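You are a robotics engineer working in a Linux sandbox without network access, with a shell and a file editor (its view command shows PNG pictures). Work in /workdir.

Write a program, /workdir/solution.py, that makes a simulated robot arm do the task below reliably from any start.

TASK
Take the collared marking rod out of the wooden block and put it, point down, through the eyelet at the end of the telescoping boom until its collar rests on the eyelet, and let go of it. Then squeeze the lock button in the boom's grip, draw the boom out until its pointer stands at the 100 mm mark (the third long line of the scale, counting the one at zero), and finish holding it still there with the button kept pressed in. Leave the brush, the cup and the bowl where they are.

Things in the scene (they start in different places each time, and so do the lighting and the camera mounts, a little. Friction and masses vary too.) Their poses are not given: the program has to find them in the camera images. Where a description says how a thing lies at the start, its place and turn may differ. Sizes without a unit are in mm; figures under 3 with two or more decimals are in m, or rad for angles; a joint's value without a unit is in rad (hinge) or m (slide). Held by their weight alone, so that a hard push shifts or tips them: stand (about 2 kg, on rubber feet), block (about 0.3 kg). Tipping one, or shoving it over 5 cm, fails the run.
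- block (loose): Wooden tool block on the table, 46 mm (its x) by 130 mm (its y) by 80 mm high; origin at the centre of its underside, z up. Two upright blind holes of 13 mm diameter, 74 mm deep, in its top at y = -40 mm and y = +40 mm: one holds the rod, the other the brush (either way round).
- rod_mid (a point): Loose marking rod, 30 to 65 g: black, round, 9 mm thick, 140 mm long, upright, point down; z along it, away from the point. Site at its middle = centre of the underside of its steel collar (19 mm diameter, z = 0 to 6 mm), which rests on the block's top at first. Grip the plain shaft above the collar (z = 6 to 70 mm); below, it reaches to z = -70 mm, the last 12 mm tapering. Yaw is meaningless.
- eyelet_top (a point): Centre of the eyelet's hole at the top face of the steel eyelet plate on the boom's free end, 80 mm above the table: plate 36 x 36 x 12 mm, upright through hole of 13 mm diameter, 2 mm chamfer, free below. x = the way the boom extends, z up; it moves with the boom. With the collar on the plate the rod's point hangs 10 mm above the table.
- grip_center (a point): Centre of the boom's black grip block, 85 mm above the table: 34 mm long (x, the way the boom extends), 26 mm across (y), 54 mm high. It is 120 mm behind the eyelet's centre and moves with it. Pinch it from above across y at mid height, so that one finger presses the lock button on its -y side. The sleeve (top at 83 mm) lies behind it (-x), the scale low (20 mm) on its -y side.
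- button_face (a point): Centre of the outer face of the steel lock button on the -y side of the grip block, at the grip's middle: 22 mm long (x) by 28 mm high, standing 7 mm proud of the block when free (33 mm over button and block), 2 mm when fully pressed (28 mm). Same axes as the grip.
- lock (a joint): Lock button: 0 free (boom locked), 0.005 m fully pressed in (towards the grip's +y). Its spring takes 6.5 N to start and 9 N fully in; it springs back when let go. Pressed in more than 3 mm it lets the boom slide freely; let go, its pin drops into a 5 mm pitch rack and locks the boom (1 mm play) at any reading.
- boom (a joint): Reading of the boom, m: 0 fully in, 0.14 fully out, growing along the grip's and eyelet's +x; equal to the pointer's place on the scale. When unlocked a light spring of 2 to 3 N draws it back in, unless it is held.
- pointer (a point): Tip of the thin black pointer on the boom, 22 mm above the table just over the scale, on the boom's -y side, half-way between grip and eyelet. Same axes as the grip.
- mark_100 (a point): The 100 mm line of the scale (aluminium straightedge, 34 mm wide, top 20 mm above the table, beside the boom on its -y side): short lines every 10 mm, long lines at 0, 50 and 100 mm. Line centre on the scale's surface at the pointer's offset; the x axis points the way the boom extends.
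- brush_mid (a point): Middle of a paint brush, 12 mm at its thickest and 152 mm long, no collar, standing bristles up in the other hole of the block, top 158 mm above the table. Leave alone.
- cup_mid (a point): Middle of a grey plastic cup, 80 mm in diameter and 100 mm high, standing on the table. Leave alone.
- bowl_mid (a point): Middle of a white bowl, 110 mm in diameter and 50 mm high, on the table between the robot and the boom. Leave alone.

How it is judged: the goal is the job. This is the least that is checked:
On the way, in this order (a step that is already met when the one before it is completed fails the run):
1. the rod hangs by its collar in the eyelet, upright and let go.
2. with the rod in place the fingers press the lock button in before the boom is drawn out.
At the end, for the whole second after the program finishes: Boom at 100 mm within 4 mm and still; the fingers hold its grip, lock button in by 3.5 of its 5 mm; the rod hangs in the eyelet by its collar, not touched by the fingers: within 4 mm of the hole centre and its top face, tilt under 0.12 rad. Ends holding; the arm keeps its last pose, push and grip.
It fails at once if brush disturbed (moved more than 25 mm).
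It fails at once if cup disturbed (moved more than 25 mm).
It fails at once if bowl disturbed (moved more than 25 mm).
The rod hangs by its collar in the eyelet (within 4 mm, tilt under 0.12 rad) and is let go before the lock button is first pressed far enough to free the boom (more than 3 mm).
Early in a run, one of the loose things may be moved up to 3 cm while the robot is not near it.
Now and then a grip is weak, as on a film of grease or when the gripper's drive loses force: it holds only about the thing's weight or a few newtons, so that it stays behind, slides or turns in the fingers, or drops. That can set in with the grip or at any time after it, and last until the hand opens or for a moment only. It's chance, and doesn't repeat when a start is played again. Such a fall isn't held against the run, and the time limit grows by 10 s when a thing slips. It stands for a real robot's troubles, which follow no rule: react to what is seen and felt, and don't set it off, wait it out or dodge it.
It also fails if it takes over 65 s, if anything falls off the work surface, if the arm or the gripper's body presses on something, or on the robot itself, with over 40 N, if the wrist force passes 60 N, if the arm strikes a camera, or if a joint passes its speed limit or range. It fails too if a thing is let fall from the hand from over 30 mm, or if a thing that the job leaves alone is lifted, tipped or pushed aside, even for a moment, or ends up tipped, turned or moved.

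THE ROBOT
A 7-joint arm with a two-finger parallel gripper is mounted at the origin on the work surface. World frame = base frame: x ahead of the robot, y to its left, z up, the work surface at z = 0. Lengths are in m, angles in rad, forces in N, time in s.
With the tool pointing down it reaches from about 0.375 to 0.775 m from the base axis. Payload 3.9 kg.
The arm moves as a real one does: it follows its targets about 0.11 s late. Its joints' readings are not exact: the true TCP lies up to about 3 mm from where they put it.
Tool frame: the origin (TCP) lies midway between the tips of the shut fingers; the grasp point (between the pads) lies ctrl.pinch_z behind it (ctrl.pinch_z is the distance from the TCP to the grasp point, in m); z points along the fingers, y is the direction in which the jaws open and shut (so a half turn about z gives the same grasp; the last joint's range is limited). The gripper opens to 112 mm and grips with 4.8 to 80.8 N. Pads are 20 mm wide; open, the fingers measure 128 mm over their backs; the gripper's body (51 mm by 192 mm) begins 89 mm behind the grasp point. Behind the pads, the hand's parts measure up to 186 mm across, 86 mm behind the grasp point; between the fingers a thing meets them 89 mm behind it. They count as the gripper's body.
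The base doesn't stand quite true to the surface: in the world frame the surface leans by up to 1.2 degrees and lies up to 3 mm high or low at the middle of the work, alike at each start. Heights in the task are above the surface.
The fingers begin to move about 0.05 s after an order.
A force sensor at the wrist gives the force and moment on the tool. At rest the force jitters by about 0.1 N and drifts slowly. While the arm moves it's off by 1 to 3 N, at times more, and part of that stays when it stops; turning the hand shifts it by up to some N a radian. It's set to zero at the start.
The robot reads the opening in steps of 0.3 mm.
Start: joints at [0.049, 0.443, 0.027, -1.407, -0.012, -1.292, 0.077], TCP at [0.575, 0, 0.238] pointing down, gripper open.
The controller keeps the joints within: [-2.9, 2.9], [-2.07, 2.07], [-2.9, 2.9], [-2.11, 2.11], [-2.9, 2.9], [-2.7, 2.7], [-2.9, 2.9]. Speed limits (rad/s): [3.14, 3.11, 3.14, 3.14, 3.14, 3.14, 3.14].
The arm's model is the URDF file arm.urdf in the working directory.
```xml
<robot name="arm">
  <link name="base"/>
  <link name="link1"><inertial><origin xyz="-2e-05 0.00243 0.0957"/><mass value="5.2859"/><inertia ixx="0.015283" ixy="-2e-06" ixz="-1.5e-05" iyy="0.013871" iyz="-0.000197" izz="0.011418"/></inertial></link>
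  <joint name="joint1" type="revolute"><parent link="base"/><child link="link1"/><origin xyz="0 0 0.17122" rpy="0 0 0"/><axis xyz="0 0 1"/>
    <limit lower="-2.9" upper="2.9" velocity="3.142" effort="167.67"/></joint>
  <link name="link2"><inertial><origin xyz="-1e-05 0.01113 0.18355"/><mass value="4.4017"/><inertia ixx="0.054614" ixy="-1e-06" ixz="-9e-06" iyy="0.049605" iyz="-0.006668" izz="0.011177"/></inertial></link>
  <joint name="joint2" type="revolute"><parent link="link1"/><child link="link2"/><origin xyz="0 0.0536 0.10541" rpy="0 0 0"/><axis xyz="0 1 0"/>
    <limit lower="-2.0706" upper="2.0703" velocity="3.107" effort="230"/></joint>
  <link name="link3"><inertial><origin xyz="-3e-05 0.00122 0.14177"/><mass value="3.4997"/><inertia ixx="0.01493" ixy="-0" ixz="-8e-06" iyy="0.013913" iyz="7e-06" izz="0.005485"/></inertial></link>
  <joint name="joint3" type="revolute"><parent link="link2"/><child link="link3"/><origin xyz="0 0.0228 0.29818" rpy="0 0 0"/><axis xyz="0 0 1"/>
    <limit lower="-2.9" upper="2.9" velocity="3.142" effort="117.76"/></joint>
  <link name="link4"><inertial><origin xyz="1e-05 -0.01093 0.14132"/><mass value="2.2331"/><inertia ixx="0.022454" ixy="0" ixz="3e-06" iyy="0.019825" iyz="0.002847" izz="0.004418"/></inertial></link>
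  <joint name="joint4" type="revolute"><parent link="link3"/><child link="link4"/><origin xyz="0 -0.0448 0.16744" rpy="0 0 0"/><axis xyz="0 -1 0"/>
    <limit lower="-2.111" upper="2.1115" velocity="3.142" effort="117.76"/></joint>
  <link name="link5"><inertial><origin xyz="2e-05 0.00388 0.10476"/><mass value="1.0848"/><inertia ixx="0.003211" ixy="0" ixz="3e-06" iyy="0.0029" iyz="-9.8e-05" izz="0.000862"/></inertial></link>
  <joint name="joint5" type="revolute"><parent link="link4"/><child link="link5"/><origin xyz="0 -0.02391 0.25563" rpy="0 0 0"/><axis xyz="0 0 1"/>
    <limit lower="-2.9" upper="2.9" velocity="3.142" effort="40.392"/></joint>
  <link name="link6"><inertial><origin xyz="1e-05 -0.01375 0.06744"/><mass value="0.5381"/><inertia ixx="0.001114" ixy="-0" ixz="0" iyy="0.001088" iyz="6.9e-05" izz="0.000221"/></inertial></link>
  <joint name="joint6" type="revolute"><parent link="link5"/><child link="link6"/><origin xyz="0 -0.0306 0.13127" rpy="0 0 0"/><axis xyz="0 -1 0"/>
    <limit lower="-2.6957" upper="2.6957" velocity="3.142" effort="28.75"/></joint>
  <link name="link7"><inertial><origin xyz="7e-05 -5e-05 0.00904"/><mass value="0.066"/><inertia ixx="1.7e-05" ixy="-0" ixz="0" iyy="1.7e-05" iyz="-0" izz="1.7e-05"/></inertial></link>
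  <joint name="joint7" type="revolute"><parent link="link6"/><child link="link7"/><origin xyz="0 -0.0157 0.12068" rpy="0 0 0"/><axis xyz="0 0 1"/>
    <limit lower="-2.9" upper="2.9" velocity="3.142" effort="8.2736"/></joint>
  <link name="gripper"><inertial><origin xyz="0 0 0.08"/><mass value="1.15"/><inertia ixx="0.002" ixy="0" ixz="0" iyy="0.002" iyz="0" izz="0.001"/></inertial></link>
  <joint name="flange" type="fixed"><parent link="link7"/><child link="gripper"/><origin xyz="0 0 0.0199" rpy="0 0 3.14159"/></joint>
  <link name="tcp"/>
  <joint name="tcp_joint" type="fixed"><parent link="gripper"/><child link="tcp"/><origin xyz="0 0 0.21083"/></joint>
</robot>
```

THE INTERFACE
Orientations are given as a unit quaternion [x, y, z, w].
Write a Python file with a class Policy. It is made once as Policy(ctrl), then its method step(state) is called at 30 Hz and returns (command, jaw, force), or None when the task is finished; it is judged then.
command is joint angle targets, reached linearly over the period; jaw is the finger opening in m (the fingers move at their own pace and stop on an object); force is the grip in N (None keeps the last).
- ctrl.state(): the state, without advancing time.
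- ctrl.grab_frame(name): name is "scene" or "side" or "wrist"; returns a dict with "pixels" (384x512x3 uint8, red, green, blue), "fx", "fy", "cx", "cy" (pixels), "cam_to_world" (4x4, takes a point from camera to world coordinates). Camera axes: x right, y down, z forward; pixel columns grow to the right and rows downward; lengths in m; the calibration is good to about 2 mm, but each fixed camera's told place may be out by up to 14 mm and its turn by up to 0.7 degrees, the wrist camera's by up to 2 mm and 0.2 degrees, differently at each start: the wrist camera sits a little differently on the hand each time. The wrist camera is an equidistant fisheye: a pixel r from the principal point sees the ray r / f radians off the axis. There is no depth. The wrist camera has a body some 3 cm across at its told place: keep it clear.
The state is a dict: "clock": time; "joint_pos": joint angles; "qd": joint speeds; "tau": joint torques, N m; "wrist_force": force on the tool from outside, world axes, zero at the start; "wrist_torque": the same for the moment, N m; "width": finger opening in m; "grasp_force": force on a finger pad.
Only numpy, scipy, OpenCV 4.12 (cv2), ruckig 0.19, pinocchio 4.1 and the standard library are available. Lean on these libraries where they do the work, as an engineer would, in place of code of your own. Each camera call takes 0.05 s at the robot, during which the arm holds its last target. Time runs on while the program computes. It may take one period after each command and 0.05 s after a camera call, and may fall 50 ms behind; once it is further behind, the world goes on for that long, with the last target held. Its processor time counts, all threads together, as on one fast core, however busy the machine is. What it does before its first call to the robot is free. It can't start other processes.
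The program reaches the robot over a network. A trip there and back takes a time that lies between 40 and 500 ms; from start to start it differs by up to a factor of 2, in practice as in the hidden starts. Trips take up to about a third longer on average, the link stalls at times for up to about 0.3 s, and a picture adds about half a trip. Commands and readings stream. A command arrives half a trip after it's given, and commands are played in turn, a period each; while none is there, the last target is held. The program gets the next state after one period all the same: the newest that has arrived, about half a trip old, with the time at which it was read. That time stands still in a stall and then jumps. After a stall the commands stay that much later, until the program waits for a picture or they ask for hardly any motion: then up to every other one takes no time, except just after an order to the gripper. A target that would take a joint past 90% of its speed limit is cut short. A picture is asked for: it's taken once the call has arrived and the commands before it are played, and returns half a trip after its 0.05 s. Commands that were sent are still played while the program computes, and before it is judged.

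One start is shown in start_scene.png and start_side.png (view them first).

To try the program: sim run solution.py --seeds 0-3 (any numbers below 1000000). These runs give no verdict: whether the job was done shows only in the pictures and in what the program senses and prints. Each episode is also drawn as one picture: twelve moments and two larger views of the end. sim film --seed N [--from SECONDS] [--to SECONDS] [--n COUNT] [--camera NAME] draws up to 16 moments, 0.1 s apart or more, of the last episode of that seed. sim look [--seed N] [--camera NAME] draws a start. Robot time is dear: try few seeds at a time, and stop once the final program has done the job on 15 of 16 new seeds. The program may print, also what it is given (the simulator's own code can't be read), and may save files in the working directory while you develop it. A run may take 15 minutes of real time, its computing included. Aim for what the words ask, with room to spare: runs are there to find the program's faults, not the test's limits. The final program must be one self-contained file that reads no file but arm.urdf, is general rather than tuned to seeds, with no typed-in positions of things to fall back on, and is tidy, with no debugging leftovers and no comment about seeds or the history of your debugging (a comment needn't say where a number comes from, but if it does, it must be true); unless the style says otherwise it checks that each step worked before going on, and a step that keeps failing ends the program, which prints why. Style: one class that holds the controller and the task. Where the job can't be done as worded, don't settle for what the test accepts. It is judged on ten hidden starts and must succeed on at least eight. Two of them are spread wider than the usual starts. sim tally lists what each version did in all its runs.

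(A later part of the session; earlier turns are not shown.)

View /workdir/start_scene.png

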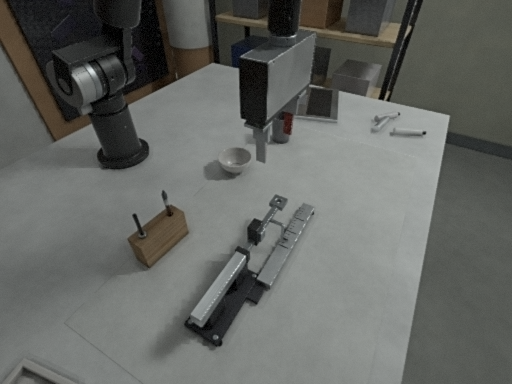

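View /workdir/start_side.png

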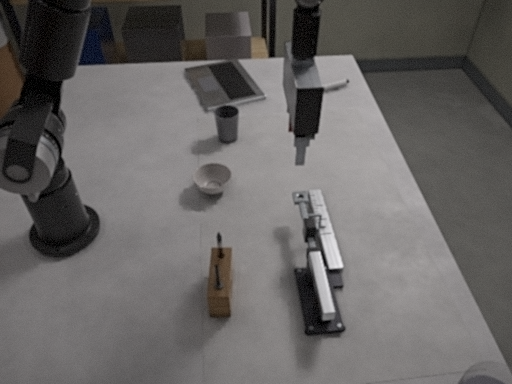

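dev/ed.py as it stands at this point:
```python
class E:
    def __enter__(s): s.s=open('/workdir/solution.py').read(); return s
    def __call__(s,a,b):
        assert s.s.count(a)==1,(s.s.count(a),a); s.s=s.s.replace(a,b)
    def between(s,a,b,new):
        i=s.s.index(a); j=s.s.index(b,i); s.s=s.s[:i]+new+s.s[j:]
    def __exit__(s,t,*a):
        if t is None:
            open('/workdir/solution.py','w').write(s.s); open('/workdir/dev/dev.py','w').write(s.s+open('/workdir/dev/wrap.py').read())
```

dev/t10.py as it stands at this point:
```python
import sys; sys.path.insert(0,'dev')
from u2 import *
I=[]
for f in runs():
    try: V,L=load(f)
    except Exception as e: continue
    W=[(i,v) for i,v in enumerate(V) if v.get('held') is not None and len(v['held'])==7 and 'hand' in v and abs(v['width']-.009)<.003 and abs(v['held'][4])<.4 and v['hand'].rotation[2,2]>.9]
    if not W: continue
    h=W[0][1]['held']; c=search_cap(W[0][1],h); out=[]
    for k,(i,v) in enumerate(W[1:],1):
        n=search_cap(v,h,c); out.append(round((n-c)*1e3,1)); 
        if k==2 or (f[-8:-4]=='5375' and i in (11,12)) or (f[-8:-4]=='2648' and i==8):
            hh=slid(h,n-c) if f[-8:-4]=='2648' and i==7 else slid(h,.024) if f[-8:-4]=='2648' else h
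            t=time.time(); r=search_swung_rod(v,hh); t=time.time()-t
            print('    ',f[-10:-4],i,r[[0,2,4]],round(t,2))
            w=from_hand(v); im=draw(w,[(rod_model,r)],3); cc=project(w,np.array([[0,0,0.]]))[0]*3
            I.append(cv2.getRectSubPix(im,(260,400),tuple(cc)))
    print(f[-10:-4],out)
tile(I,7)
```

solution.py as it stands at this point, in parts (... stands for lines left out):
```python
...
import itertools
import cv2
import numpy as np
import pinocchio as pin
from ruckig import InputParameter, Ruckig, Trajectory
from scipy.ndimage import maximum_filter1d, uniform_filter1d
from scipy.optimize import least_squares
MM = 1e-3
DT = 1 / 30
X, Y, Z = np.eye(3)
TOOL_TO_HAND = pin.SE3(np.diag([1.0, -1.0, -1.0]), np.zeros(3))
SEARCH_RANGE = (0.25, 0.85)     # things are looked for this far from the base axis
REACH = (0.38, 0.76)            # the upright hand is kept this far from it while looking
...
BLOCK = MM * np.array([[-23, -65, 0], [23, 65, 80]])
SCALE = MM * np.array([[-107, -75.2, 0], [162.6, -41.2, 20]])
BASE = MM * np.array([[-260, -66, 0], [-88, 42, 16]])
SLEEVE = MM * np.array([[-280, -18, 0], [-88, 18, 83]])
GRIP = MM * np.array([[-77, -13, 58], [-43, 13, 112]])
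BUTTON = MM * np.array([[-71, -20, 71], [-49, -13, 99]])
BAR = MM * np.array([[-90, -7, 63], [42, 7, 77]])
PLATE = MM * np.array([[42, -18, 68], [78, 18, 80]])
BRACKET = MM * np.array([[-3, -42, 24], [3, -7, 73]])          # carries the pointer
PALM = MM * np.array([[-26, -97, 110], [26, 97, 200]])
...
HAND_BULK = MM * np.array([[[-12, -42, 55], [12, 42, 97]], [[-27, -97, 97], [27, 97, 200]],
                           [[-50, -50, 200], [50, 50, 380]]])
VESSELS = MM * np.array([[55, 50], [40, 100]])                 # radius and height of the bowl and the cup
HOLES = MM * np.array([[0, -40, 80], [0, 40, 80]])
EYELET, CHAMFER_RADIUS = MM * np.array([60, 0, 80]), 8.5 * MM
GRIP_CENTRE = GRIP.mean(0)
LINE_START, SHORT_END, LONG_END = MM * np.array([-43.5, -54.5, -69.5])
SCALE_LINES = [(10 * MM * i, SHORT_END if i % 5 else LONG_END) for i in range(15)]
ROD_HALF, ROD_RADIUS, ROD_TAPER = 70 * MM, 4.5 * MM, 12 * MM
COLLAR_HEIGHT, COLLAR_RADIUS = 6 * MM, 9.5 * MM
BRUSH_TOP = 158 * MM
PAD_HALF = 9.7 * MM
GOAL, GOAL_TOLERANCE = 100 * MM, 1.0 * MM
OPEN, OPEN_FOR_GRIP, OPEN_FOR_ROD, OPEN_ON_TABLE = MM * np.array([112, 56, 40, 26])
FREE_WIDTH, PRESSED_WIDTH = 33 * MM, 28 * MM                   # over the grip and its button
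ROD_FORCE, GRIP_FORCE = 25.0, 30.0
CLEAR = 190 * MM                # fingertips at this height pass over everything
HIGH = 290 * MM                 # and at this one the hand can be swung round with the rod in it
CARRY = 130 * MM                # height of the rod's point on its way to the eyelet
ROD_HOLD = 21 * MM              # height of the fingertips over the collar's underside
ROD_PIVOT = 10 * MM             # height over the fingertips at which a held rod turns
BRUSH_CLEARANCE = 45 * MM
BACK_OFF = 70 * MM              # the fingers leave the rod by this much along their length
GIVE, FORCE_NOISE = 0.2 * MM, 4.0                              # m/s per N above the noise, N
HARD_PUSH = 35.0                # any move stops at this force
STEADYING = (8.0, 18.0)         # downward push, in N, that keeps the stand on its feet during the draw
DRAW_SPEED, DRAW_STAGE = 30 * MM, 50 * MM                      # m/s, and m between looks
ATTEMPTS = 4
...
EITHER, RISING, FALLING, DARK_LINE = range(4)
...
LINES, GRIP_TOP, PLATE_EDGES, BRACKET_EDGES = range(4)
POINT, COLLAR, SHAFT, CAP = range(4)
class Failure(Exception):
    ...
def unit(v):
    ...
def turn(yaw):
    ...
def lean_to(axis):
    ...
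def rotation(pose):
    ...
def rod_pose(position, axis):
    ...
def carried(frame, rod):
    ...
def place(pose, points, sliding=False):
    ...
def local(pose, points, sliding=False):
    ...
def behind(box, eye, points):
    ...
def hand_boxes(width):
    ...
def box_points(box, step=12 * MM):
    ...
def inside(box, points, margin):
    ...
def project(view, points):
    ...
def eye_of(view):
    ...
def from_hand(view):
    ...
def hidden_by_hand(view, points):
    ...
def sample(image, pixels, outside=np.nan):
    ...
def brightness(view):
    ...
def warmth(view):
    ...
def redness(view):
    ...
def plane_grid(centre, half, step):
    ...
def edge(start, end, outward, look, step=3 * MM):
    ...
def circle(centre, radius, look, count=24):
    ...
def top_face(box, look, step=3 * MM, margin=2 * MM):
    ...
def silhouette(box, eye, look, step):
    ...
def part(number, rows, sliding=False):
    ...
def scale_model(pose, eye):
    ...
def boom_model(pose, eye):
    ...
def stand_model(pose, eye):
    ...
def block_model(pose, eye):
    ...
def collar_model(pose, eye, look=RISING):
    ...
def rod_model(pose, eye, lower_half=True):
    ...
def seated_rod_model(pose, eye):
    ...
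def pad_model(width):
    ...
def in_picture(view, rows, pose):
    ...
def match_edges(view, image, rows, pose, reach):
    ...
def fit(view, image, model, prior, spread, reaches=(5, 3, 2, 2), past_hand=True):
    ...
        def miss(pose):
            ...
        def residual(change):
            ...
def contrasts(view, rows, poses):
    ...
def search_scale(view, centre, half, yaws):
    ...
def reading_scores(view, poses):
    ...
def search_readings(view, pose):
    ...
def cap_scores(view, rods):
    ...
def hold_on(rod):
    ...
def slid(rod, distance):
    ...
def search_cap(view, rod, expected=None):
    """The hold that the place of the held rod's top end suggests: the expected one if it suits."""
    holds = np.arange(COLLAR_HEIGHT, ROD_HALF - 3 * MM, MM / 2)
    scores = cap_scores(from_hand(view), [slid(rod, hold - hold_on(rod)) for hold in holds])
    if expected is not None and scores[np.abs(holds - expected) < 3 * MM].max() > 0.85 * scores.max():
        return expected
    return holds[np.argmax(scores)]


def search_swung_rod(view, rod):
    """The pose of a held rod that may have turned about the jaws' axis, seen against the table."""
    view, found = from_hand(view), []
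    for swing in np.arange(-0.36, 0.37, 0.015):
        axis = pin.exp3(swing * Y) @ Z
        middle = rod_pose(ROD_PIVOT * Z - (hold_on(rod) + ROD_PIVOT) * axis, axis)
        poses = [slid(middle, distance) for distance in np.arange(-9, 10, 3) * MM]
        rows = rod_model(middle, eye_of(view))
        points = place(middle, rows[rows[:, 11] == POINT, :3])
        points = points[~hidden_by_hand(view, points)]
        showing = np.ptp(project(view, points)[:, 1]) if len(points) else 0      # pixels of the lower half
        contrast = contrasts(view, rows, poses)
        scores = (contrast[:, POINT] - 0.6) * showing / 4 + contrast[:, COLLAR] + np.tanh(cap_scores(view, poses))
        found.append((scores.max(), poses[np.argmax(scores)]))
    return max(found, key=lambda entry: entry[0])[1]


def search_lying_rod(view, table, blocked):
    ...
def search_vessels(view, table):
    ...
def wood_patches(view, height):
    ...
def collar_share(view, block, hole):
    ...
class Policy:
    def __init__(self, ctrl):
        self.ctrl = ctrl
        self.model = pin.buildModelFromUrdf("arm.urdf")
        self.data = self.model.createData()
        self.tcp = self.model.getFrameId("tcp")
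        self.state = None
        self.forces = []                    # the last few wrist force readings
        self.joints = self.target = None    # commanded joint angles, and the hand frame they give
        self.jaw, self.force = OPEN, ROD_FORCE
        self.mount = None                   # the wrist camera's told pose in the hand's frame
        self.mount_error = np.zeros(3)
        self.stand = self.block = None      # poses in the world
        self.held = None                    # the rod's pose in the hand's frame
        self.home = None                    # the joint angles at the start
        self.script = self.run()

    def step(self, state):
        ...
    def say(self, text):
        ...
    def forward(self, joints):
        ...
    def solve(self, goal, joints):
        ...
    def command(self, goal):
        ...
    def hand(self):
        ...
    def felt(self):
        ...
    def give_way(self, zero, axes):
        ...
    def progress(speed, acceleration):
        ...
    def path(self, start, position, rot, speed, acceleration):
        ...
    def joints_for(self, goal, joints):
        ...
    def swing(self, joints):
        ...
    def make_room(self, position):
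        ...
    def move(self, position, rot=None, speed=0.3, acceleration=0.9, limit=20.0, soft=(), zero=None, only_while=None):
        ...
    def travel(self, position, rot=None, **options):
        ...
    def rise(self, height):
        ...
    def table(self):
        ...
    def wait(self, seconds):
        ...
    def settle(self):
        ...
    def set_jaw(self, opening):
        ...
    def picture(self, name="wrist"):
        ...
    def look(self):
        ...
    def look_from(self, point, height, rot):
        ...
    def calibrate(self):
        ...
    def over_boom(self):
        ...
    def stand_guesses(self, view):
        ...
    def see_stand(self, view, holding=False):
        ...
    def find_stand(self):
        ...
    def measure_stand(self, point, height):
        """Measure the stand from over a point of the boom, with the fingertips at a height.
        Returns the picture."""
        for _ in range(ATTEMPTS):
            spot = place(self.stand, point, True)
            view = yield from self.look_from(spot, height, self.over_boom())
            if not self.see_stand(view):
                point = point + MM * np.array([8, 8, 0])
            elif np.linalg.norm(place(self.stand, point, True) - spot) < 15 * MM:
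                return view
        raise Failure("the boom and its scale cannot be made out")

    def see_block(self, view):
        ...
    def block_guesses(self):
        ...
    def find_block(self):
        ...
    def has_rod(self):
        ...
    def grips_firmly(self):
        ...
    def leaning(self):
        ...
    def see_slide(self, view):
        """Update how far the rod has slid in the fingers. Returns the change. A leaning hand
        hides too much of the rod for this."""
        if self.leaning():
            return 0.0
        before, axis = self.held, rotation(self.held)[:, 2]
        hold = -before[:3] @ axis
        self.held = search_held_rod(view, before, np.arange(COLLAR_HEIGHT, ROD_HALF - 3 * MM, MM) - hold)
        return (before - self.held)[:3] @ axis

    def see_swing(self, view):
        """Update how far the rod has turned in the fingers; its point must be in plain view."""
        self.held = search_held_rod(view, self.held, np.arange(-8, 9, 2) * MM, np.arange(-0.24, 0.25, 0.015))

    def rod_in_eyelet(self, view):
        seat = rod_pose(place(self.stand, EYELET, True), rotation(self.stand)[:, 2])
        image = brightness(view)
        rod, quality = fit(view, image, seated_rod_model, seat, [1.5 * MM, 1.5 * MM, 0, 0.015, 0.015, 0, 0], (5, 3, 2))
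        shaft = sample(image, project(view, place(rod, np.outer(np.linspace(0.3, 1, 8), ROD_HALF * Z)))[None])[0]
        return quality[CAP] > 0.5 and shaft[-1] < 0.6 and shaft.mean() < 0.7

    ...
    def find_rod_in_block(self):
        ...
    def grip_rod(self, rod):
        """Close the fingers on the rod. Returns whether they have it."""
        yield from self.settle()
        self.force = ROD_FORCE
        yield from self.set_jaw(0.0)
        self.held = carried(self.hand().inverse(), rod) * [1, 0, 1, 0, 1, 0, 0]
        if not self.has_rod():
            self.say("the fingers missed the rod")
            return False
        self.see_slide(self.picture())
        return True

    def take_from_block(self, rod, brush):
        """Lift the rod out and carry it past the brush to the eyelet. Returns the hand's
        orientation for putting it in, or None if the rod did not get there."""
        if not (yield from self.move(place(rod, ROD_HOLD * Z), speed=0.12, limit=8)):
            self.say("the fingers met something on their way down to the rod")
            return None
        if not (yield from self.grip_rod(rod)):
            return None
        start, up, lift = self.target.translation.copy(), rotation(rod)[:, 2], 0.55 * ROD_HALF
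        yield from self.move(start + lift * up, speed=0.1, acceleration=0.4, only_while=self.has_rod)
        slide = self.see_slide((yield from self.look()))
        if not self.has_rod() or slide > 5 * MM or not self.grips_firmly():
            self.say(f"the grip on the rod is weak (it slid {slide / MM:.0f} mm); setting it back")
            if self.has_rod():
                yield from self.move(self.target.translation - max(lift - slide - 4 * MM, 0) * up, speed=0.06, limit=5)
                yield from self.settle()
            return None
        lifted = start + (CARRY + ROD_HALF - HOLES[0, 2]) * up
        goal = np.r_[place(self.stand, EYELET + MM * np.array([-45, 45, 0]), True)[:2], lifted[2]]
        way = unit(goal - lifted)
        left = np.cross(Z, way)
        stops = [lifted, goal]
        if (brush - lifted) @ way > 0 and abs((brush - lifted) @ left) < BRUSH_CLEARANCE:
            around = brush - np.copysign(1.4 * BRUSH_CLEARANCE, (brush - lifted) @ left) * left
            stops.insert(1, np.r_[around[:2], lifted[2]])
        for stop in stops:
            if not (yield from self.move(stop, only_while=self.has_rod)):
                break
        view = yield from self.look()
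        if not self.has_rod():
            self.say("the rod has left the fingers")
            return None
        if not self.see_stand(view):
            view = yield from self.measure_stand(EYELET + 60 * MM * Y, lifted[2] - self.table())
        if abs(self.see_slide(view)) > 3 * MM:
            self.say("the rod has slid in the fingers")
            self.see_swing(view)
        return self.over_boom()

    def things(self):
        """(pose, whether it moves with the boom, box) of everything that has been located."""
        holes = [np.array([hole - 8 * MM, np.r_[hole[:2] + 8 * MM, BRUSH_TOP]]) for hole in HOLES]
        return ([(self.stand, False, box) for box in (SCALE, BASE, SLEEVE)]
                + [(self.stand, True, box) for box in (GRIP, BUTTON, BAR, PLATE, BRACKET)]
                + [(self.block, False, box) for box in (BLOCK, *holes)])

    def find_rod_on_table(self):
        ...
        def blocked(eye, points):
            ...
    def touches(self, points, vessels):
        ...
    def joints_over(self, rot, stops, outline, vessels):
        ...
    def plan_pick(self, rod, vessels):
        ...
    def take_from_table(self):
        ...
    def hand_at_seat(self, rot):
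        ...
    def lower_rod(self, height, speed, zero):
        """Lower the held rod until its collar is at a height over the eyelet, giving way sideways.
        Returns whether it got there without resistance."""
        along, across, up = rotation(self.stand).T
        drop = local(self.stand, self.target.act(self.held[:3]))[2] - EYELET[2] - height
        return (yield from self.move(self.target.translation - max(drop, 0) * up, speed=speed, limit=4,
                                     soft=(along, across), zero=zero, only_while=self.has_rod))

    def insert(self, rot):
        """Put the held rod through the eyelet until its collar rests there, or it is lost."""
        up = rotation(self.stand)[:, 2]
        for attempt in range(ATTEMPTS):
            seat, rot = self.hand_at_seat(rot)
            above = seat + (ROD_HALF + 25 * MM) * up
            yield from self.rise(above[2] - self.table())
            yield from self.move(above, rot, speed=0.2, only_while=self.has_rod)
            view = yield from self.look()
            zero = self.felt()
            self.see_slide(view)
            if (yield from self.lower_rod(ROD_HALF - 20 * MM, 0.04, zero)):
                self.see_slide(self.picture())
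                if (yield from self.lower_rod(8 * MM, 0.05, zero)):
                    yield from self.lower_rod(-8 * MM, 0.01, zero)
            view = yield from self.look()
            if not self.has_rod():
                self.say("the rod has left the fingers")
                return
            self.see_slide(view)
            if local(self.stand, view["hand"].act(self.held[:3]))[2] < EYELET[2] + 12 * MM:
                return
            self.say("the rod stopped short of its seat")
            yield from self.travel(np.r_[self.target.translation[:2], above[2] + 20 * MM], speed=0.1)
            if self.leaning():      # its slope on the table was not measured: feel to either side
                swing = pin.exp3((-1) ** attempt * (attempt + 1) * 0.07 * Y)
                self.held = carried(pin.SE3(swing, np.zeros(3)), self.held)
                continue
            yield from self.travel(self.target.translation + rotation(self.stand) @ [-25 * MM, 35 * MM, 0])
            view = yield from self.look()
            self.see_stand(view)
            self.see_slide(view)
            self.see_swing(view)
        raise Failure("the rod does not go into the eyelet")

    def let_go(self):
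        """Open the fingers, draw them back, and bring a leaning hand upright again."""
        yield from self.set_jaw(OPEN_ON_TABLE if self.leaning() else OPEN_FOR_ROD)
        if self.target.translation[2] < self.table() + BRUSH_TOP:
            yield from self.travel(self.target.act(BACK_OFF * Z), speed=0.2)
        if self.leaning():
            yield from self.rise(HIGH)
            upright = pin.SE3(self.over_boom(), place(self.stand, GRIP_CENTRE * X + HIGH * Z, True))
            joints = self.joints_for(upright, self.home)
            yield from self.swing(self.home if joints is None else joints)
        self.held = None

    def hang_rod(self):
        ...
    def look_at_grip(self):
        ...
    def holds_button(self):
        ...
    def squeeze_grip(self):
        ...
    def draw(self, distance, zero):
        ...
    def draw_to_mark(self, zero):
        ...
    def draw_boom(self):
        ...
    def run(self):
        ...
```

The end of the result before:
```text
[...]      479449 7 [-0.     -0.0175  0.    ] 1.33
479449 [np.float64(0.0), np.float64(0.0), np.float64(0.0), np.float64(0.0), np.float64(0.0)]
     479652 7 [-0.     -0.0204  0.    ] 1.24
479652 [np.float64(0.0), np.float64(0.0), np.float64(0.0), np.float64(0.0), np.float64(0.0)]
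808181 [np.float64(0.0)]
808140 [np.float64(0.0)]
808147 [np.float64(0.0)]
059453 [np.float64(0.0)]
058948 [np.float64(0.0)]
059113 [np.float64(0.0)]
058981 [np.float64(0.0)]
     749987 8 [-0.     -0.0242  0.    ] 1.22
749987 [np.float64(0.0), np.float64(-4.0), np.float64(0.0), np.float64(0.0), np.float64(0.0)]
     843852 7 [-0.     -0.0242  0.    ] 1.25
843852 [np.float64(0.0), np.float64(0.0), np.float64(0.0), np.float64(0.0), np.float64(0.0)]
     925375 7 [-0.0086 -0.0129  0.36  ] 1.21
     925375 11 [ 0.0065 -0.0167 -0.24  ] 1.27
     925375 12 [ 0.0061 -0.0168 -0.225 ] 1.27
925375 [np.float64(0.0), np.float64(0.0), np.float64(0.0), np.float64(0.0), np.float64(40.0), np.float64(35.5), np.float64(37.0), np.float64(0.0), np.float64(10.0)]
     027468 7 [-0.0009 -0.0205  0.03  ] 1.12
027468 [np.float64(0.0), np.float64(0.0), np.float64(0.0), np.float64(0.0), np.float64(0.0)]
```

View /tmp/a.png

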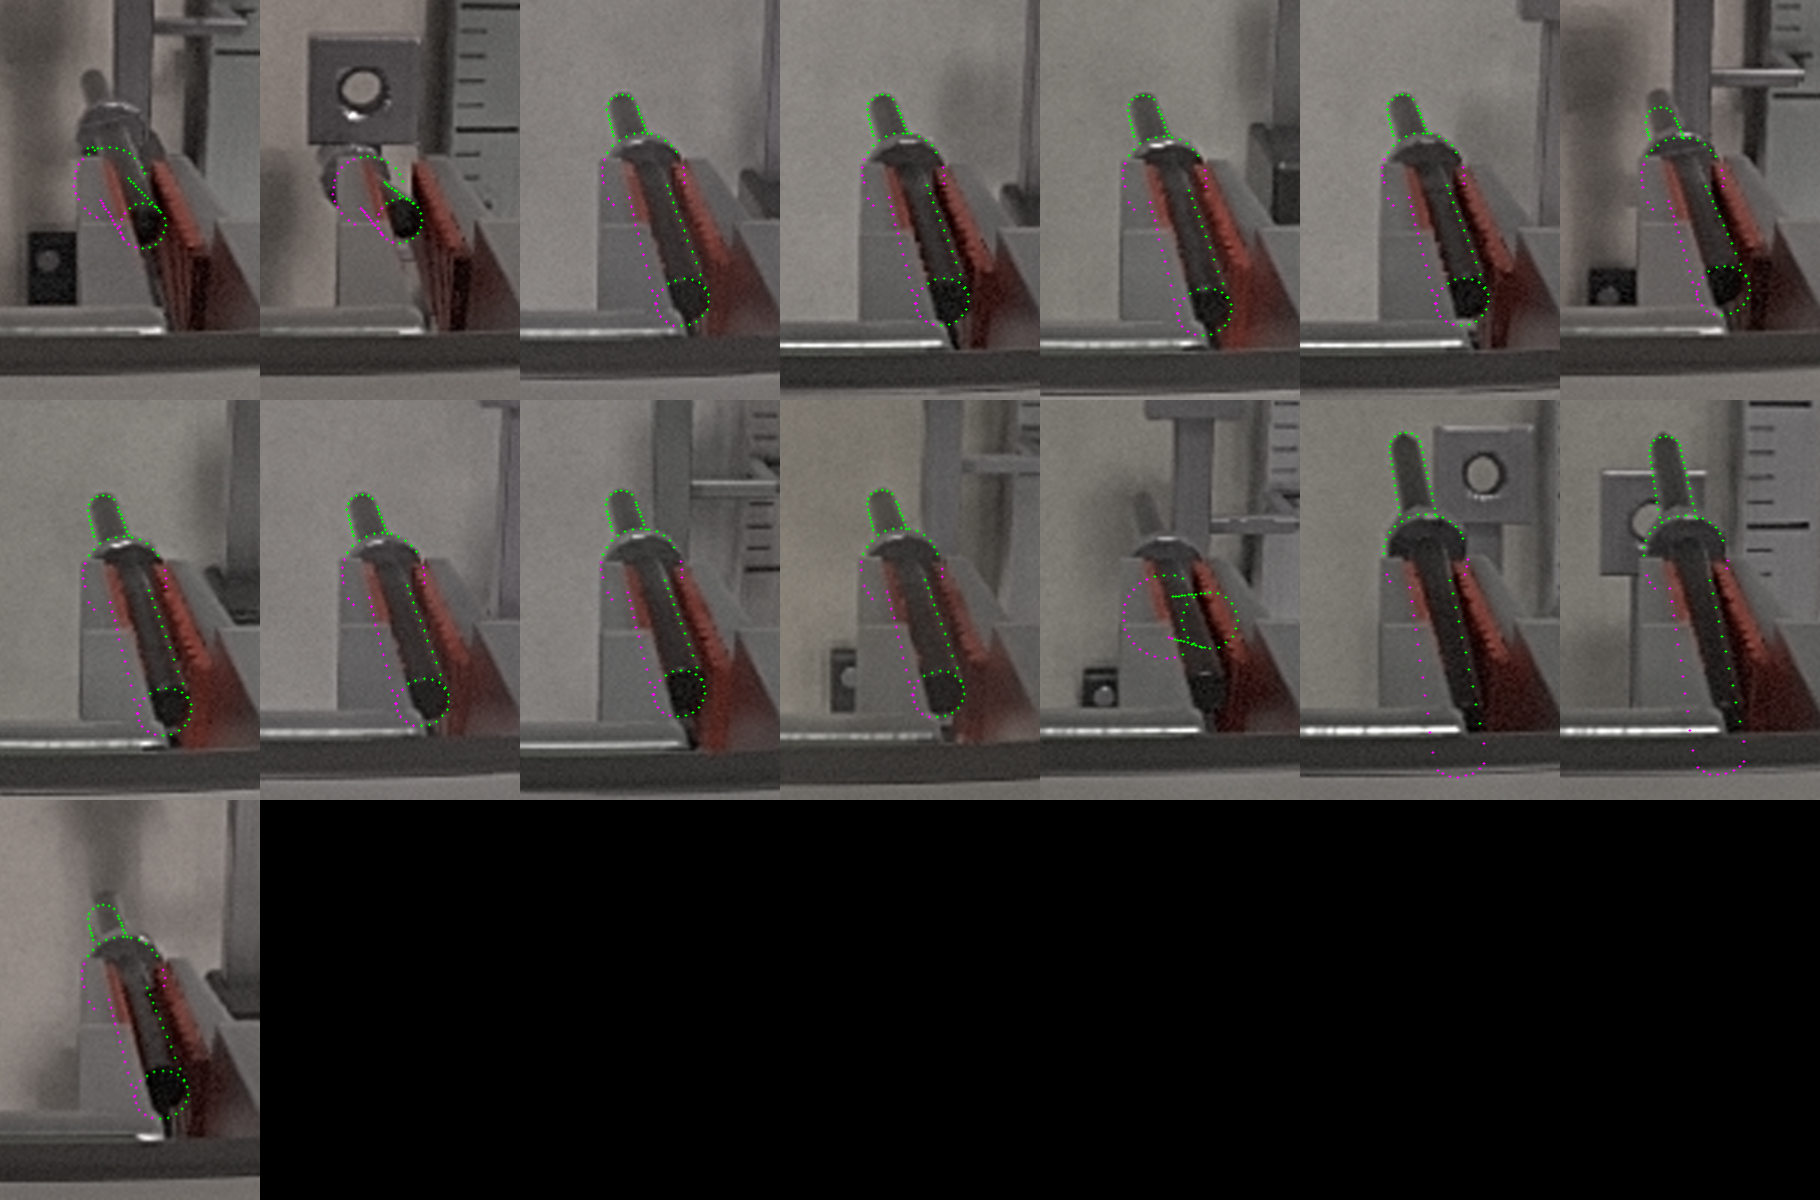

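```bash
cd /workdir/dev; python - <<'EOF'
from ed import E
with E() as e:
    e("np.abs(holds - expected) < 3 * MM","np.abs(holds - expected) < 4.2 * MM")
    e("np.arange(-0.36, 0.37, 0.015)","np.arange(-0.32, 0.33, 0.02)")
    e("np.arange(-9, 10, 3) * MM]","np.arange(-8, 9, 4) * MM]")
    e("""        scores = (contrast[:, POINT] - 0.6) * showing / 4 + contrast[:, COLLAR] + np.tanh(cap_scores(view, poses))
        found.append((scores.max(), poses[np.argmax(scores)]))""",
"""        scores = (contrast[:, POINT] - 0.3) * showing / 4 + contrast[:, COLLAR] + np.tanh(cap_scores(view, poses))
        found.append((scores.max() - 2 * abs(swing), poses[np.argmax(scores)]))""")
    e("""        self.held = None                    # the rod's pose in the hand's frame
""","""        self.held = None                    # the rod's pose in the hand's frame
        self.cap = None                     # the hold on the rod that its top end last suggested
""")
    e.between("        before, axis = self.held, rotation(self.held)[:, 2]","    def rod_in_eyelet",'''        before, self.cap = self.cap, search_cap(view, self.held, self.cap)
        self.held = slid(self.held, self.cap - before)
        return self.cap - before

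''')
    e("""        self.see_slide(self.picture())
        return True""","""        self.cap = search_cap(self.picture(), self.held)
        return True""")
    e.between("        if not self.see_stand(view):\n            view = yield from self.measure_stand(EYELET + 60","    def things",'''        if not self.see_stand(view):
            view = yield from self.measure_stand(EYELET + 60 * MM * Y, lifted[2] - self.table())
        if self.see_slide(view):
            self.say("the rod has slid in the fingers")
        return self.over_boom()

''')
    e.between("    def insert(self","    def let_go",'''    def seat_rod(self):
        """Lower the rod from over the eyelet. Returns whether its collar came to rest there."""
        self.see_slide((yield from self.look()))
        zero = self.felt()
        free = yield from self.lower_rod(ROD_HALF - 20 * MM, 0.04, zero)
        if free:
            self.see_slide(self.picture())
            free = (yield from self.lower_rod(8 * MM, 0.05, zero)) and (yield from self.lower_rod(-10 * MM, 0.01, zero))
        view = yield from self.look()
        pushed_up = self.see_slide(view) < 0                    # as it is in a weak grip
        height = local(self.stand, view["hand"].act(self.held[:3]))[2] - EYELET[2]
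        return (pushed_up or not free) and abs(height) < 9 * MM

    def insert(self, rot):
        """Put the held rod through the eyelet until its collar rests there, or it is lost."""
        for attempt in range(ATTEMPTS):
            seat, rot = self.hand_at_seat(rot)
            above = seat + (ROD_HALF + 25 * MM) * rotation(self.stand)[:, 2]
            yield from self.rise(above[2] - self.table())
            yield from self.move(above, rot, speed=0.2, only_while=self.has_rod)
            before = self.held, self.cap
            seated = self.has_rod() and (yield from self.seat_rod())
            if not self.has_rod():
                self.say("the rod has left the fingers")
            if seated or not self.has_rod():
                return
            self.say("the rod did not reach its seat")
            yield from self.travel(np.r_[self.target.translation[:2], above[2] + 25 * MM], speed=0.1)
            if self.leaning():      # its slope on the table was not measured: feel to either side
                swing = pin.exp3((-1) ** attempt * (attempt + 1) * 0.07 * Y)
                self.held = carried(pin.SE3(swing, np.zeros(3)), self.held)
                continue
            yield from self.travel(self.target.translation + rotation(self.stand) @ [-25 * MM, 35 * MM, 0])
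            view = yield from self.look()
            self.see_stand(view)
            self.held, self.cap = before
            if self.see_slide(view):
                self.held = search_swung_rod(view, [before[0], self.held])
                self.cap = search_cap(view, self.held)
        raise Failure("the rod does not go into the eyelet")

''')
    e.between("def search_swung_rod","        rows = rod_model(middle",'''def search_swung_rod(view, guesses):
    """The pose of a held rod, seen against the table, that may have turned about the jaws' axis
    and slid a little from any of the guesses."""
    view, found = from_hand(view), []
    for rod, swing in itertools.product(guesses, np.arange(-0.32, 0.33, 0.02)):
        axis = pin.exp3(swing * Y) @ Z
        middle = rod_pose(ROD_PIVOT * Z - (hold_on(rod) + ROD_PIVOT) * axis, axis)
        poses = [slid(middle, distance) for distance in (-4 * MM, 0, 4 * MM)]
''')
EOF
sed -i '/def see_swing/,+1d' wrap.py; cat ../solution.py wrap.py > dev.py
cd ..; sed -i 's/search_swung_rod(v,hh)/search_swung_rod(v,[h,slid(h,n-c)])/' dev/t10.py; python dev/t10.py | sed 's/np.float64//g'
```

View /tmp/a.png

```text
     872648 7 [-0.     -0.0448  0.    ] 1.52
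     872648 8 [-0.009  -0.0537  0.14  ] 1.52
872648 [(22.0), (19.5), (29.0)]
     872652 7 [-0.     -0.0204  0.    ] 1.54
872652 [(0.0), (0.0), (0.0)]
     872660 7 [-0.     -0.0205  0.    ] 1.45
872660 [(0.0), (0.0), (0.0)]
     872647 7 [ 0.0005 -0.0164 -0.02  ] 1.34
872647 [(0.0), (0.0), (0.0)]
     479318 7 [-0.     -0.0205  0.    ] 1.45
479318 [(0.0), (0.0), (0.0), (0.0), (0.0)]
     479638 7 [-0.0012 -0.0212  0.04  ] 1.45
479638 [(0.0), (0.0), (0.0), (0.0), (0.0)]
     479449 7 [ 0.0005 -0.0164 -0.02  ] 1.52
479449 [(0.0), (0.0), (0.0), (0.0), (0.0)]
     479652 7 [-0.     -0.0204  0.    ] 1.63
479652 [(0.0), (0.0), (0.0), (0.0), (0.0)]
808181 [(0.0)]
808140 [(0.0)]
808147 [(0.0)]
059453 [(0.0)]
058948 [(0.0)]
059113 [(0.0)]
058981 [(0.0)]
     749987 8 [-0.     -0.0252  0.    ] 1.57
749987 [(0.0), (0.0), (0.0), (0.0), (0.0)]
     843852 7 [-0.     -0.0252  0.    ] 1.55
843852 [(0.0), (0.0), (0.0), (0.0), (0.0)]
     925375 7 [ 0.0006 -0.0205 -0.02  ] 1.54
     925375 11 [ 0.0063 -0.0157 -0.24  ] 1.44
     925375 12 [ 0.0058 -0.0159 -0.22  ] 1.44
925375 [(0.0), (0.0), (0.0), (0.0), (40.0), (35.5), (37.0), (0.0), (10.0)]
     027468 7 [-0.0006 -0.0205  0.02  ] 1.51
027468 [(0.0), (0.0), (0.0), (0.0), (0.0)]
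```

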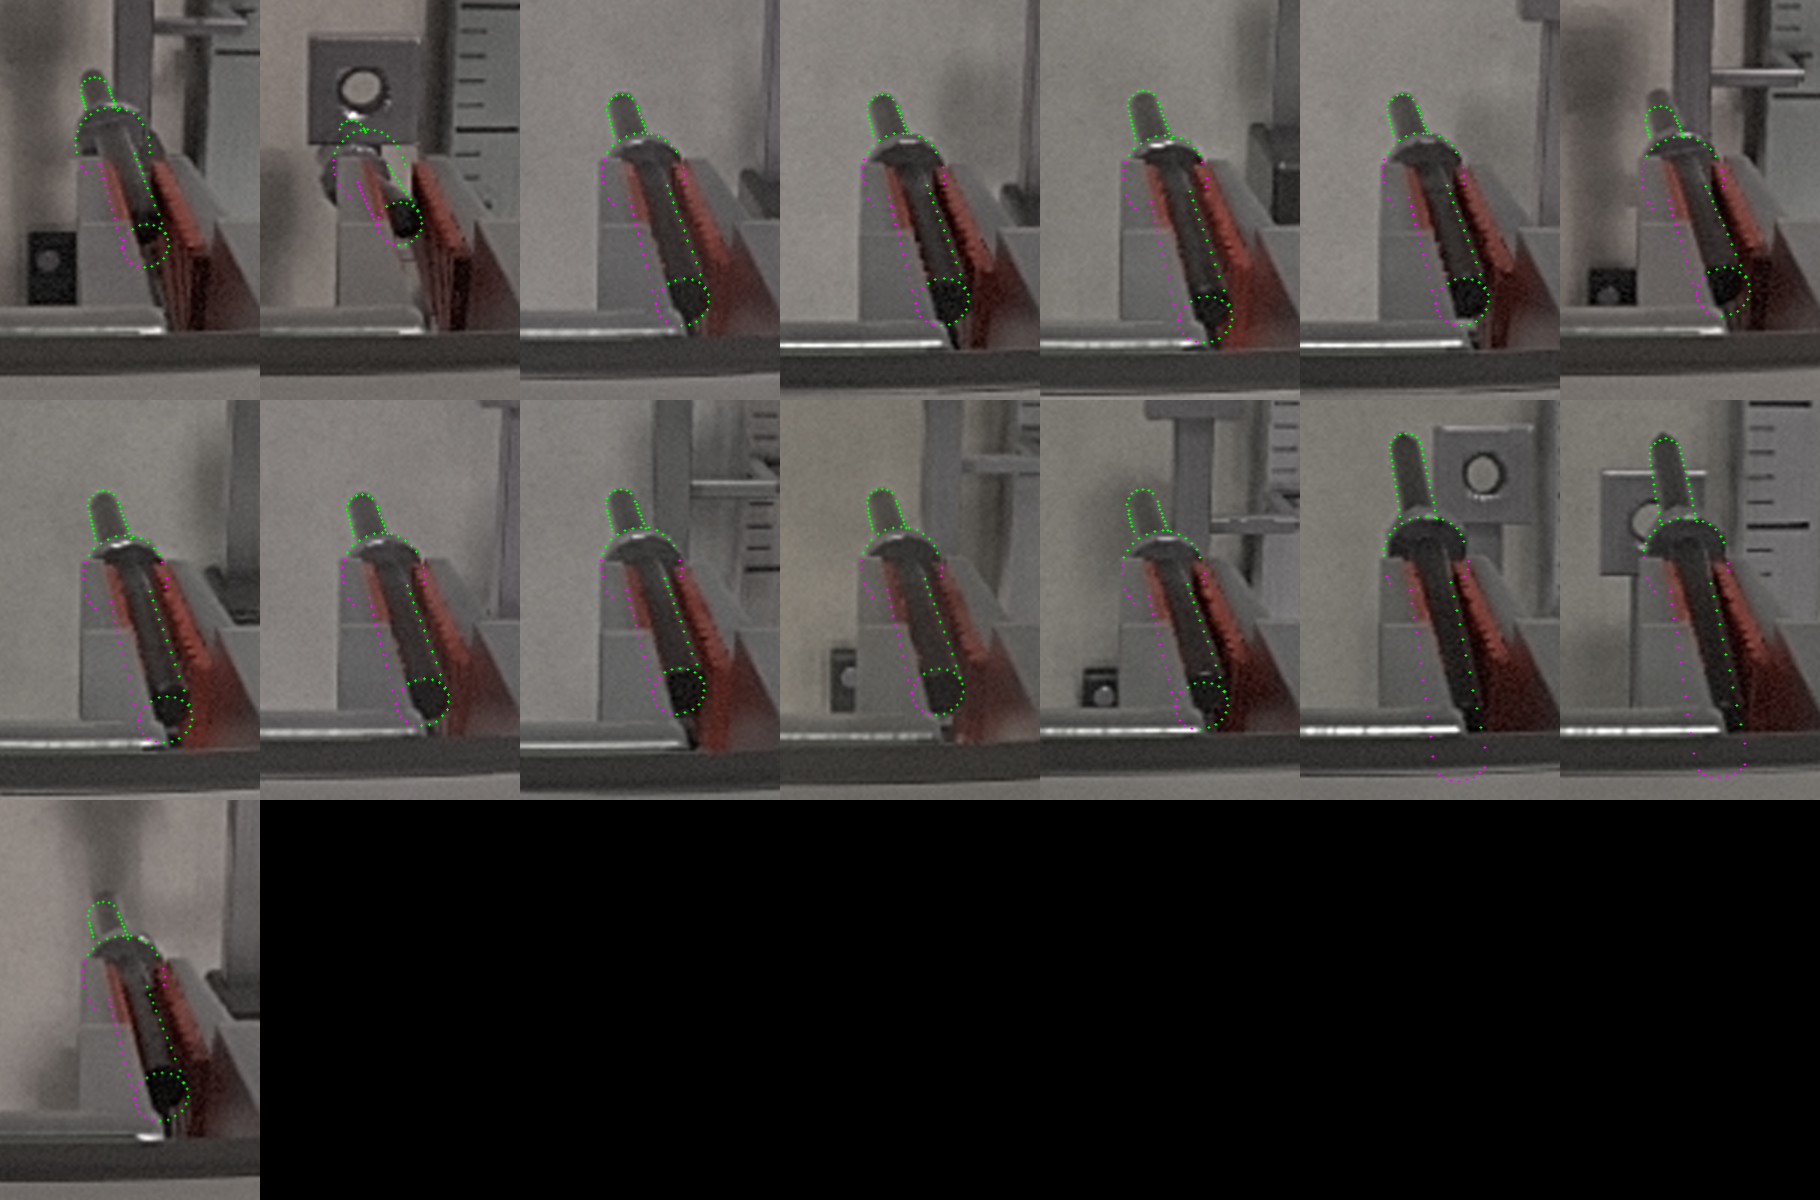

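```bash
cd /workdir/dev; python - <<'EOF'
from ed import E
with E() as e:
    e.between('''        """Update how far the rod has slid in the fingers.''',"        before, self.cap =",'''        """Update how far the rod has slid in the fingers. Returns the change. Its top end
        shows this only while the rod points along the fingers."""
        if rotation(self.held)[2, 2] < np.cos(0.1):
            return 0.0
''')
EOF
cat > faults.py <<'EOF'

_Logged = Policy
class Policy(_Logged):
    _k = 0; _done=False
    def step(s, st):
        r = super().step(st)
        if r is None: return r
        q, jaw, force = r
        if MODE == 'boom_brief':
            if s.holds_button() and s.held is None and (s._k or local(s.stand, s.hand().translation)[0]-GRIP_CENTRE[0] > .06) and s._k < 25:
                s._k += 1; force = 4.8
        if MODE == 'boom_until':
            if s.held is None and s.holds_button() and not s._k and local(s.stand, s.hand().translation)[0]-GRIP_CENTRE[0] > .07: s._k = 1
            if s._k == 1:
                force = 4.8
                if jaw > .04: s._k = 2
        if MODE == 'slide':
            if s.held is not None and s._k < 2 and (s._k or s.hand().translation[2]-s.table() > .122):
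                s._k += 1; jaw = .0095
        return q, jaw, force
    def insert(s, rot):
        if MODE == 'miss' and not s._done:
            s._done=True; s.stand = s.stand + np.r_[rotation(s.stand)@[.011,0,0],0,0,0,0]
        yield from super().insert(rot)
EOF
for m in boom_brief boom_until slide miss; do (cat dev.py; echo "MODE='$m'"; cat faults.py) > f_$m.py; done
cd ..; sim run dev/f_boom_brief.py --seeds 115 2>&1 | tail -40;  sim run dev/f_slide.py --seeds 10 2>&1 | tail -50
```

```bash
cd /workdir; sim run dev/f_boom_until.py --seeds 11 2>&1 | tail -40;  sim run dev/f_miss.py --seeds 12 2>&1 | tail -50
```

```text
    data/run_219442870.pkl
           0.0 stand True [ 0.6262 -0.0914  0.0002 -0.0007  0.0038  1.8254 -0.0016]
           collar_model [ 0.4278 -0.2277  0.0802  0.      0.      0.      0.    ] [0.9 0.  0.  0. ]
           6.7 slide 0 [-0.0001  0.     -0.0205  0.      0.0007  0.      0.    ]
           8.9 stand True [ 0.6086 -0.1079  0.0002 -0.0013  0.0074  1.8222 -0.0006]
           8.9 slide 0 [-0.0001  0.     -0.0205  0.      0.0007  0.      0.    ]
           9.8 slide 0 [-0.0001  0.     -0.0205  0.      0.0007  0.      0.    ]
           11.3 slide 0 [-0.0001  0.     -0.0205  0.      0.0007  0.      0.    ]
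           13.3 slide 0 [-0.0001  0.     -0.0205  0.      0.0007  0.      0.    ]
           15.9 stand True [ 0.6083 -0.1078  0.0024  0.0005  0.0066  1.8221 -0.0004]
           seated_rod_model [ 0.5945 -0.0488  0.0825  0.0134 -0.0187  0.      0.    ] [0.   0.75 0.5  0.8 ]
     15.9 s  the rod hangs in the eyelet
           20.1 stand True [ 0.6095 -0.1072  0.0003  0.0037  0.0046  1.8198 -0.0005]
           22.8 stand True [ 0.6093 -0.1079  0.0012 -0.0066  0.003   1.8188  0.0473]
           24.2 stand True [ 0.6089 -0.1081  0.0023 -0.005   0.006   1.8179  0.0726]
           25.1 stand True [ 0.6087 -0.108   0.0025 -0.0027 -0.0029  1.8163  0.0738]
     25.3 s  the hold on the grip is failing (30.2 mm open, 5 N, 6.1 mm off its middle)
     25.3 s  taking a fresh hold of the grip
           27.4 stand True [ 0.609  -0.1083  0.0003 -0.0053  0.0008  1.8205  0.0642]
           seated_rod_model [ 0.5789  0.0122  0.0796  0.0191 -0.0098  0.      0.    ] [0.   0.75 0.73 0.7 ]
           31.6 stand True [ 0.6087 -0.1083  0.0024 -0.0003  0.005   1.8152  0.062 ]
           33.9 stand True [ 0.6089 -0.1084  0.0024  0.0039  0.0039  1.818   0.1015]
           34.7 stand True [ 0.6091 -0.1086  0.0023 -0.0066  0.0016  1.8174  0.1054]
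           35.9 stand True [ 0.6066 -0.1074  0.0026 -0.0008  0.006   1.8196  0.0925]
           37.8 stand True [ 0.6077 -0.1069  0.0018 -0.0036  0.0027  1.8185  0.1011]
           38.5 stand True [ 0.6072 -0.1067  0.0022  0.0006  0.0028  1.8157  0.0946]
           39.2 stand True [ 0.6072 -0.1067  0.0022  0.0007  0.0027  1.8159  0.0946]
           39.9 stand True [ 0.6072 -0.1067  0.0022  0.0015  0.0028  1.8159  0.0947]
           40.6 stand True [ 0.6072 -0.1067  0.0022  0.0018  0.0026  1.8163  0.0947]
           41.4 stand True [ 0.6072 -0.1067  0.0022  0.0021  0.0032  1.8163  0.0947]
     41.5 s  taking a fresh hold of the grip
           43.5 stand True [ 0.6074 -0.1072  0.0005 -0.0084 -0.0011  1.8197  0.094 ]
           seated_rod_model [0.5685 0.0443 0.0792 0.0158 0.0067 0.     0.    ] [0.   0.6  0.64 1.  ]
           47.8 stand True [ 0.6075 -0.1073  0.0019 -0.0061  0.0011  1.8167  0.0934]
           49.0 stand True [ 0.6076 -0.1073  0.0016 -0.0049 -0.0004  1.8172  0.0986]
           49.9 stand True [ 0.6076 -0.1073  0.0019 -0.0051 -0.0007  1.8174  0.1   ]
           50.6 stand True [ 0.6076 -0.1073  0.0018 -0.0045 -0.0001  1.8172  0.1   ]
     50.9 s  holding the boom at 100.0 mm, 27.8 mm open
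seed 115 drawn, picture: /workdir/pics/film_23_115.png
1 run
seed 10: ran (28.87 s, 0.84 s of it while the program computed)
  peaks (forces smoothed over 0.04 s; joint_speed as a share of its limit): {'wrist_N': 17.43, 'joint_speed': 0.57}
  printed:
    data/run_219592983.pkl
           0.0 stand True [ 0.5432 -0.1211 -0.0002 -0.002   0.0066  1.4444  0.0199]
           collar_model [ 0.3544 -0.3029  0.0798  0.      0.      0.      0.    ] [0.85 0.   0.   0.  ]
           7.9 slide 0 [-0.0003  0.     -0.0204  0.      0.0005  0.      0.    ]
           10.3 stand True [ 0.5514 -0.1405  0.0005 -0.0015  0.0088  1.4452  0.0205]
           10.3 slide 9 [-0.0003  0.     -0.0289  0.      0.0005  0.      0.    ]
     10.3 s  the rod has slid in the fingers
           11.5 slide 0 [-0.0003  0.     -0.0289  0.      0.0005  0.      0.    ]
           12.9 slide 0 [-0.0003  0.     -0.0289  0.      0.0005  0.      0.    ]
           15.1 slide 0 [-0.0003  0.     -0.0289  0.      0.0005  0.      0.    ]
           17.5 stand True [ 0.5505 -0.1394  0.0008  0.0024  0.0059  1.441   0.0195]
           seated_rod_model [ 0.5624 -0.0589  0.081   0.0112 -0.0176  0.      0.    ] [0.   0.7  0.59 0.85]
     17.5 s  the rod hangs in the eyelet
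           21.8 stand True [ 0.5517 -0.1396  0.0005  0.0018 -0.0029  1.4461  0.0191]
           24.5 stand True [ 0.5515 -0.14    0.0013 -0.0102  0.0023  1.4386  0.0675]
           26.6 stand True [ 0.5515 -0.1401  0.0013 -0.0075  0.0016  1.4382  0.1   ]
           27.3 stand True [ 0.5516 -0.1402  0.001  -0.0063  0.0022  1.439   0.1002]
     27.5 s  holding the boom at 100.2 mm, 27.8 mm open
seed 10 drawn, picture: /workdir/pics/film_24_10.png
1 run
```

```text
seed 11: ran (48.84 s, 1.5 s of it while the program computed)
  peaks (forces smoothed over 0.04 s; joint_speed as a share of its limit): {'wrist_N': 23.82, 'joint_speed': 0.63}
  printed:
    data/run_219681742.pkl
           0.0 stand True [ 0.5737 -0.1013  0.0001 -0.0074  0.0011  1.3777  0.0329]
           collar_model [ 0.4016 -0.2265  0.0801  0.      0.      0.      0.    ] [0.8 0.  0.  0. ]
           6.3 slide 0 [-0.0007  0.     -0.0204  0.      0.0007  0.      0.    ]
           9.2 stand True [ 0.5676 -0.0746  0.0009 -0.0015 -0.0007  1.3749  0.0334]
           9.2 slide 0 [-0.0007  0.     -0.0204  0.      0.0007  0.      0.    ]
           10.4 slide 0 [-0.0007  0.     -0.0204  0.      0.0007  0.      0.    ]
           11.8 slide 0 [-0.0007  0.     -0.0204  0.      0.0007  0.      0.    ]
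           14.0 slide 0 [-0.0007  0.     -0.0204  0.      0.0007  0.      0.    ]
           16.8 stand True [ 0.5673 -0.0741  0.0008 -0.0055 -0.004   1.3723  0.0335]
           seated_rod_model [ 0.5864  0.0194  0.0804  0.0085 -0.0248  0.      0.    ] [0.   0.7  0.73 0.9 ]
     16.8 s  the rod hangs in the eyelet
           21.2 stand True [ 0.5668 -0.0734  0.0035 -0.0042  0.0019  1.3716  0.0317]
           23.8 stand True [ 0.5658 -0.073   0.0022 -0.0104 -0.0048  1.373   0.0773]
     24.2 s  the hold on the grip is failing (30.5 mm open, 5 N, 2.3 mm off its middle)
     24.2 s  taking a fresh hold of the grip
           26.1 stand True [ 0.5658 -0.0735  0.0011 -0.002  -0.004   1.3759  0.0738]
           seated_rod_model [ 0.5936  0.0597  0.0809  0.012  -0.0246  0.      0.    ] [0.   0.8  0.5  0.65]
           30.4 stand True [ 0.5652 -0.0724  0.0035 -0.0072 -0.001   1.3708  0.0717]
           33.1 stand True [ 0.5655 -0.0728  0.0018 -0.0077 -0.0057  1.3739  0.1003]
           33.8 stand True [ 0.5653 -0.0726  0.0023 -0.0059 -0.0046  1.3742  0.0993]
           34.6 stand True [ 0.5655 -0.0727  0.002  -0.0064 -0.0069  1.3739  0.1003]
           35.4 stand True [ 0.5653 -0.0725  0.0025 -0.0058 -0.0052  1.3737  0.0992]
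           36.1 stand True [ 0.5656 -0.0728  0.0016 -0.0069 -0.0064  1.3743  0.1004]
           36.8 stand True [ 0.5653 -0.0726  0.0024 -0.0061 -0.0052  1.3738  0.0992]
           37.5 stand True [ 0.5656 -0.0728  0.0017 -0.0074 -0.0063  1.3741  0.1003]
           38.2 stand True [ 0.5652 -0.0725  0.0027 -0.0054 -0.0048  1.3734  0.0992]
           38.8 stand True [ 0.5656 -0.0728  0.0017 -0.0079 -0.007   1.3739  0.1003]
     39.1 s  taking a fresh hold of the grip
           41.0 stand True [ 0.5653 -0.0736  0.0014 -0.0109 -0.0028  1.3754  0.0983]
           seated_rod_model [ 0.5964  0.082   0.0798 -0.0287 -0.0012  0.      0.    ] [0.   0.55 0.59 0.9 ]
           45.3 stand True [ 0.5651 -0.0724  0.0029 -0.0025 -0.0034  1.3733  0.0967]
           46.4 stand True [ 0.5651 -0.0724  0.0028 -0.003  -0.0042  1.3734  0.0996]
           47.2 stand True [ 0.5651 -0.0724  0.0028 -0.0033 -0.0039  1.3734  0.0996]
     47.4 s  holding the boom at 99.6 mm, 27.8 mm open
seed 11 drawn, picture: /workdir/pics/film_25_11.png
1 run
seed 12: ran (31.51 s, 0.81 s of it while the program computed)
  peaks (forces smoothed over 0.04 s; joint_speed as a share of its limit): {'wrist_N': 24.79, 'joint_speed': 0.56}
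  printed:
    data/run_219774166.pkl
           0.0 stand True [ 0.6518 -0.0888  0.0039 -0.0062  0.0016  1.4564  0.0541]
           collar_model [ 0.4791 -0.3212  0.0839  0.      0.      0.      0.    ] [0.9 0.  0.  0. ]
           6.2 slide 0 [-0.0004  0.     -0.0205  0.      0.0005  0.      0.    ]
           9.4 stand True [ 0.6399 -0.0804  0.0062 -0.0016  0.008   1.4575  0.0545]
           9.4 slide 0 [-0.0004  0.     -0.0205  0.      0.0005  0.      0.    ]
           10.6 slide 0 [-0.0004  0.     -0.0205  0.      0.0005  0.      0.    ]
           11.8 slide 0 [-0.0004  0.     -0.0205  0.      0.0005  0.      0.    ]
     11.8 s  the rod did not reach its seat
           13.8 stand True [ 0.642  -0.0713  0.0047 -0.0005  0.0049  1.4615  0.0449]
           13.8 slide 0 [-0.0004  0.     -0.0205  0.      0.0005  0.      0.    ]
           14.8 slide 0 [-0.0004  0.     -0.0205  0.      0.0005  0.      0.    ]
           16.3 slide 0 [-0.0004  0.     -0.0205  0.      0.0005  0.      0.    ]
           18.4 slide 0 [-0.0004  0.     -0.0205  0.      0.0005  0.      0.    ]
           21.0 stand True [ 0.6409 -0.0701  0.0065 -0.0072  0.0048  1.4565  0.044 ]
           seated_rod_model [ 0.6532  0.0363  0.0857  0.0146 -0.0059  0.      0.    ] [0.   0.75 0.59 0.65]
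     21.0 s  the rod hangs in the eyelet
           25.3 stand True [ 0.6417 -0.07    0.006  -0.0035  0.0122  1.4606  0.0428]
           27.9 stand True [ 0.6418 -0.07    0.006  -0.0118 -0.004   1.4526  0.0916]
           29.2 stand True [ 0.6417 -0.0701  0.0059 -0.0107 -0.0051  1.4536  0.0998]
           29.9 stand True [ 0.6417 -0.0701  0.0059 -0.0103 -0.0055  1.4534  0.0999]
     30.1 s  holding the boom at 99.9 mm, 27.8 mm open
seed 12 drawn, picture: /workdir/pics/film_26_12.png
1 run
```

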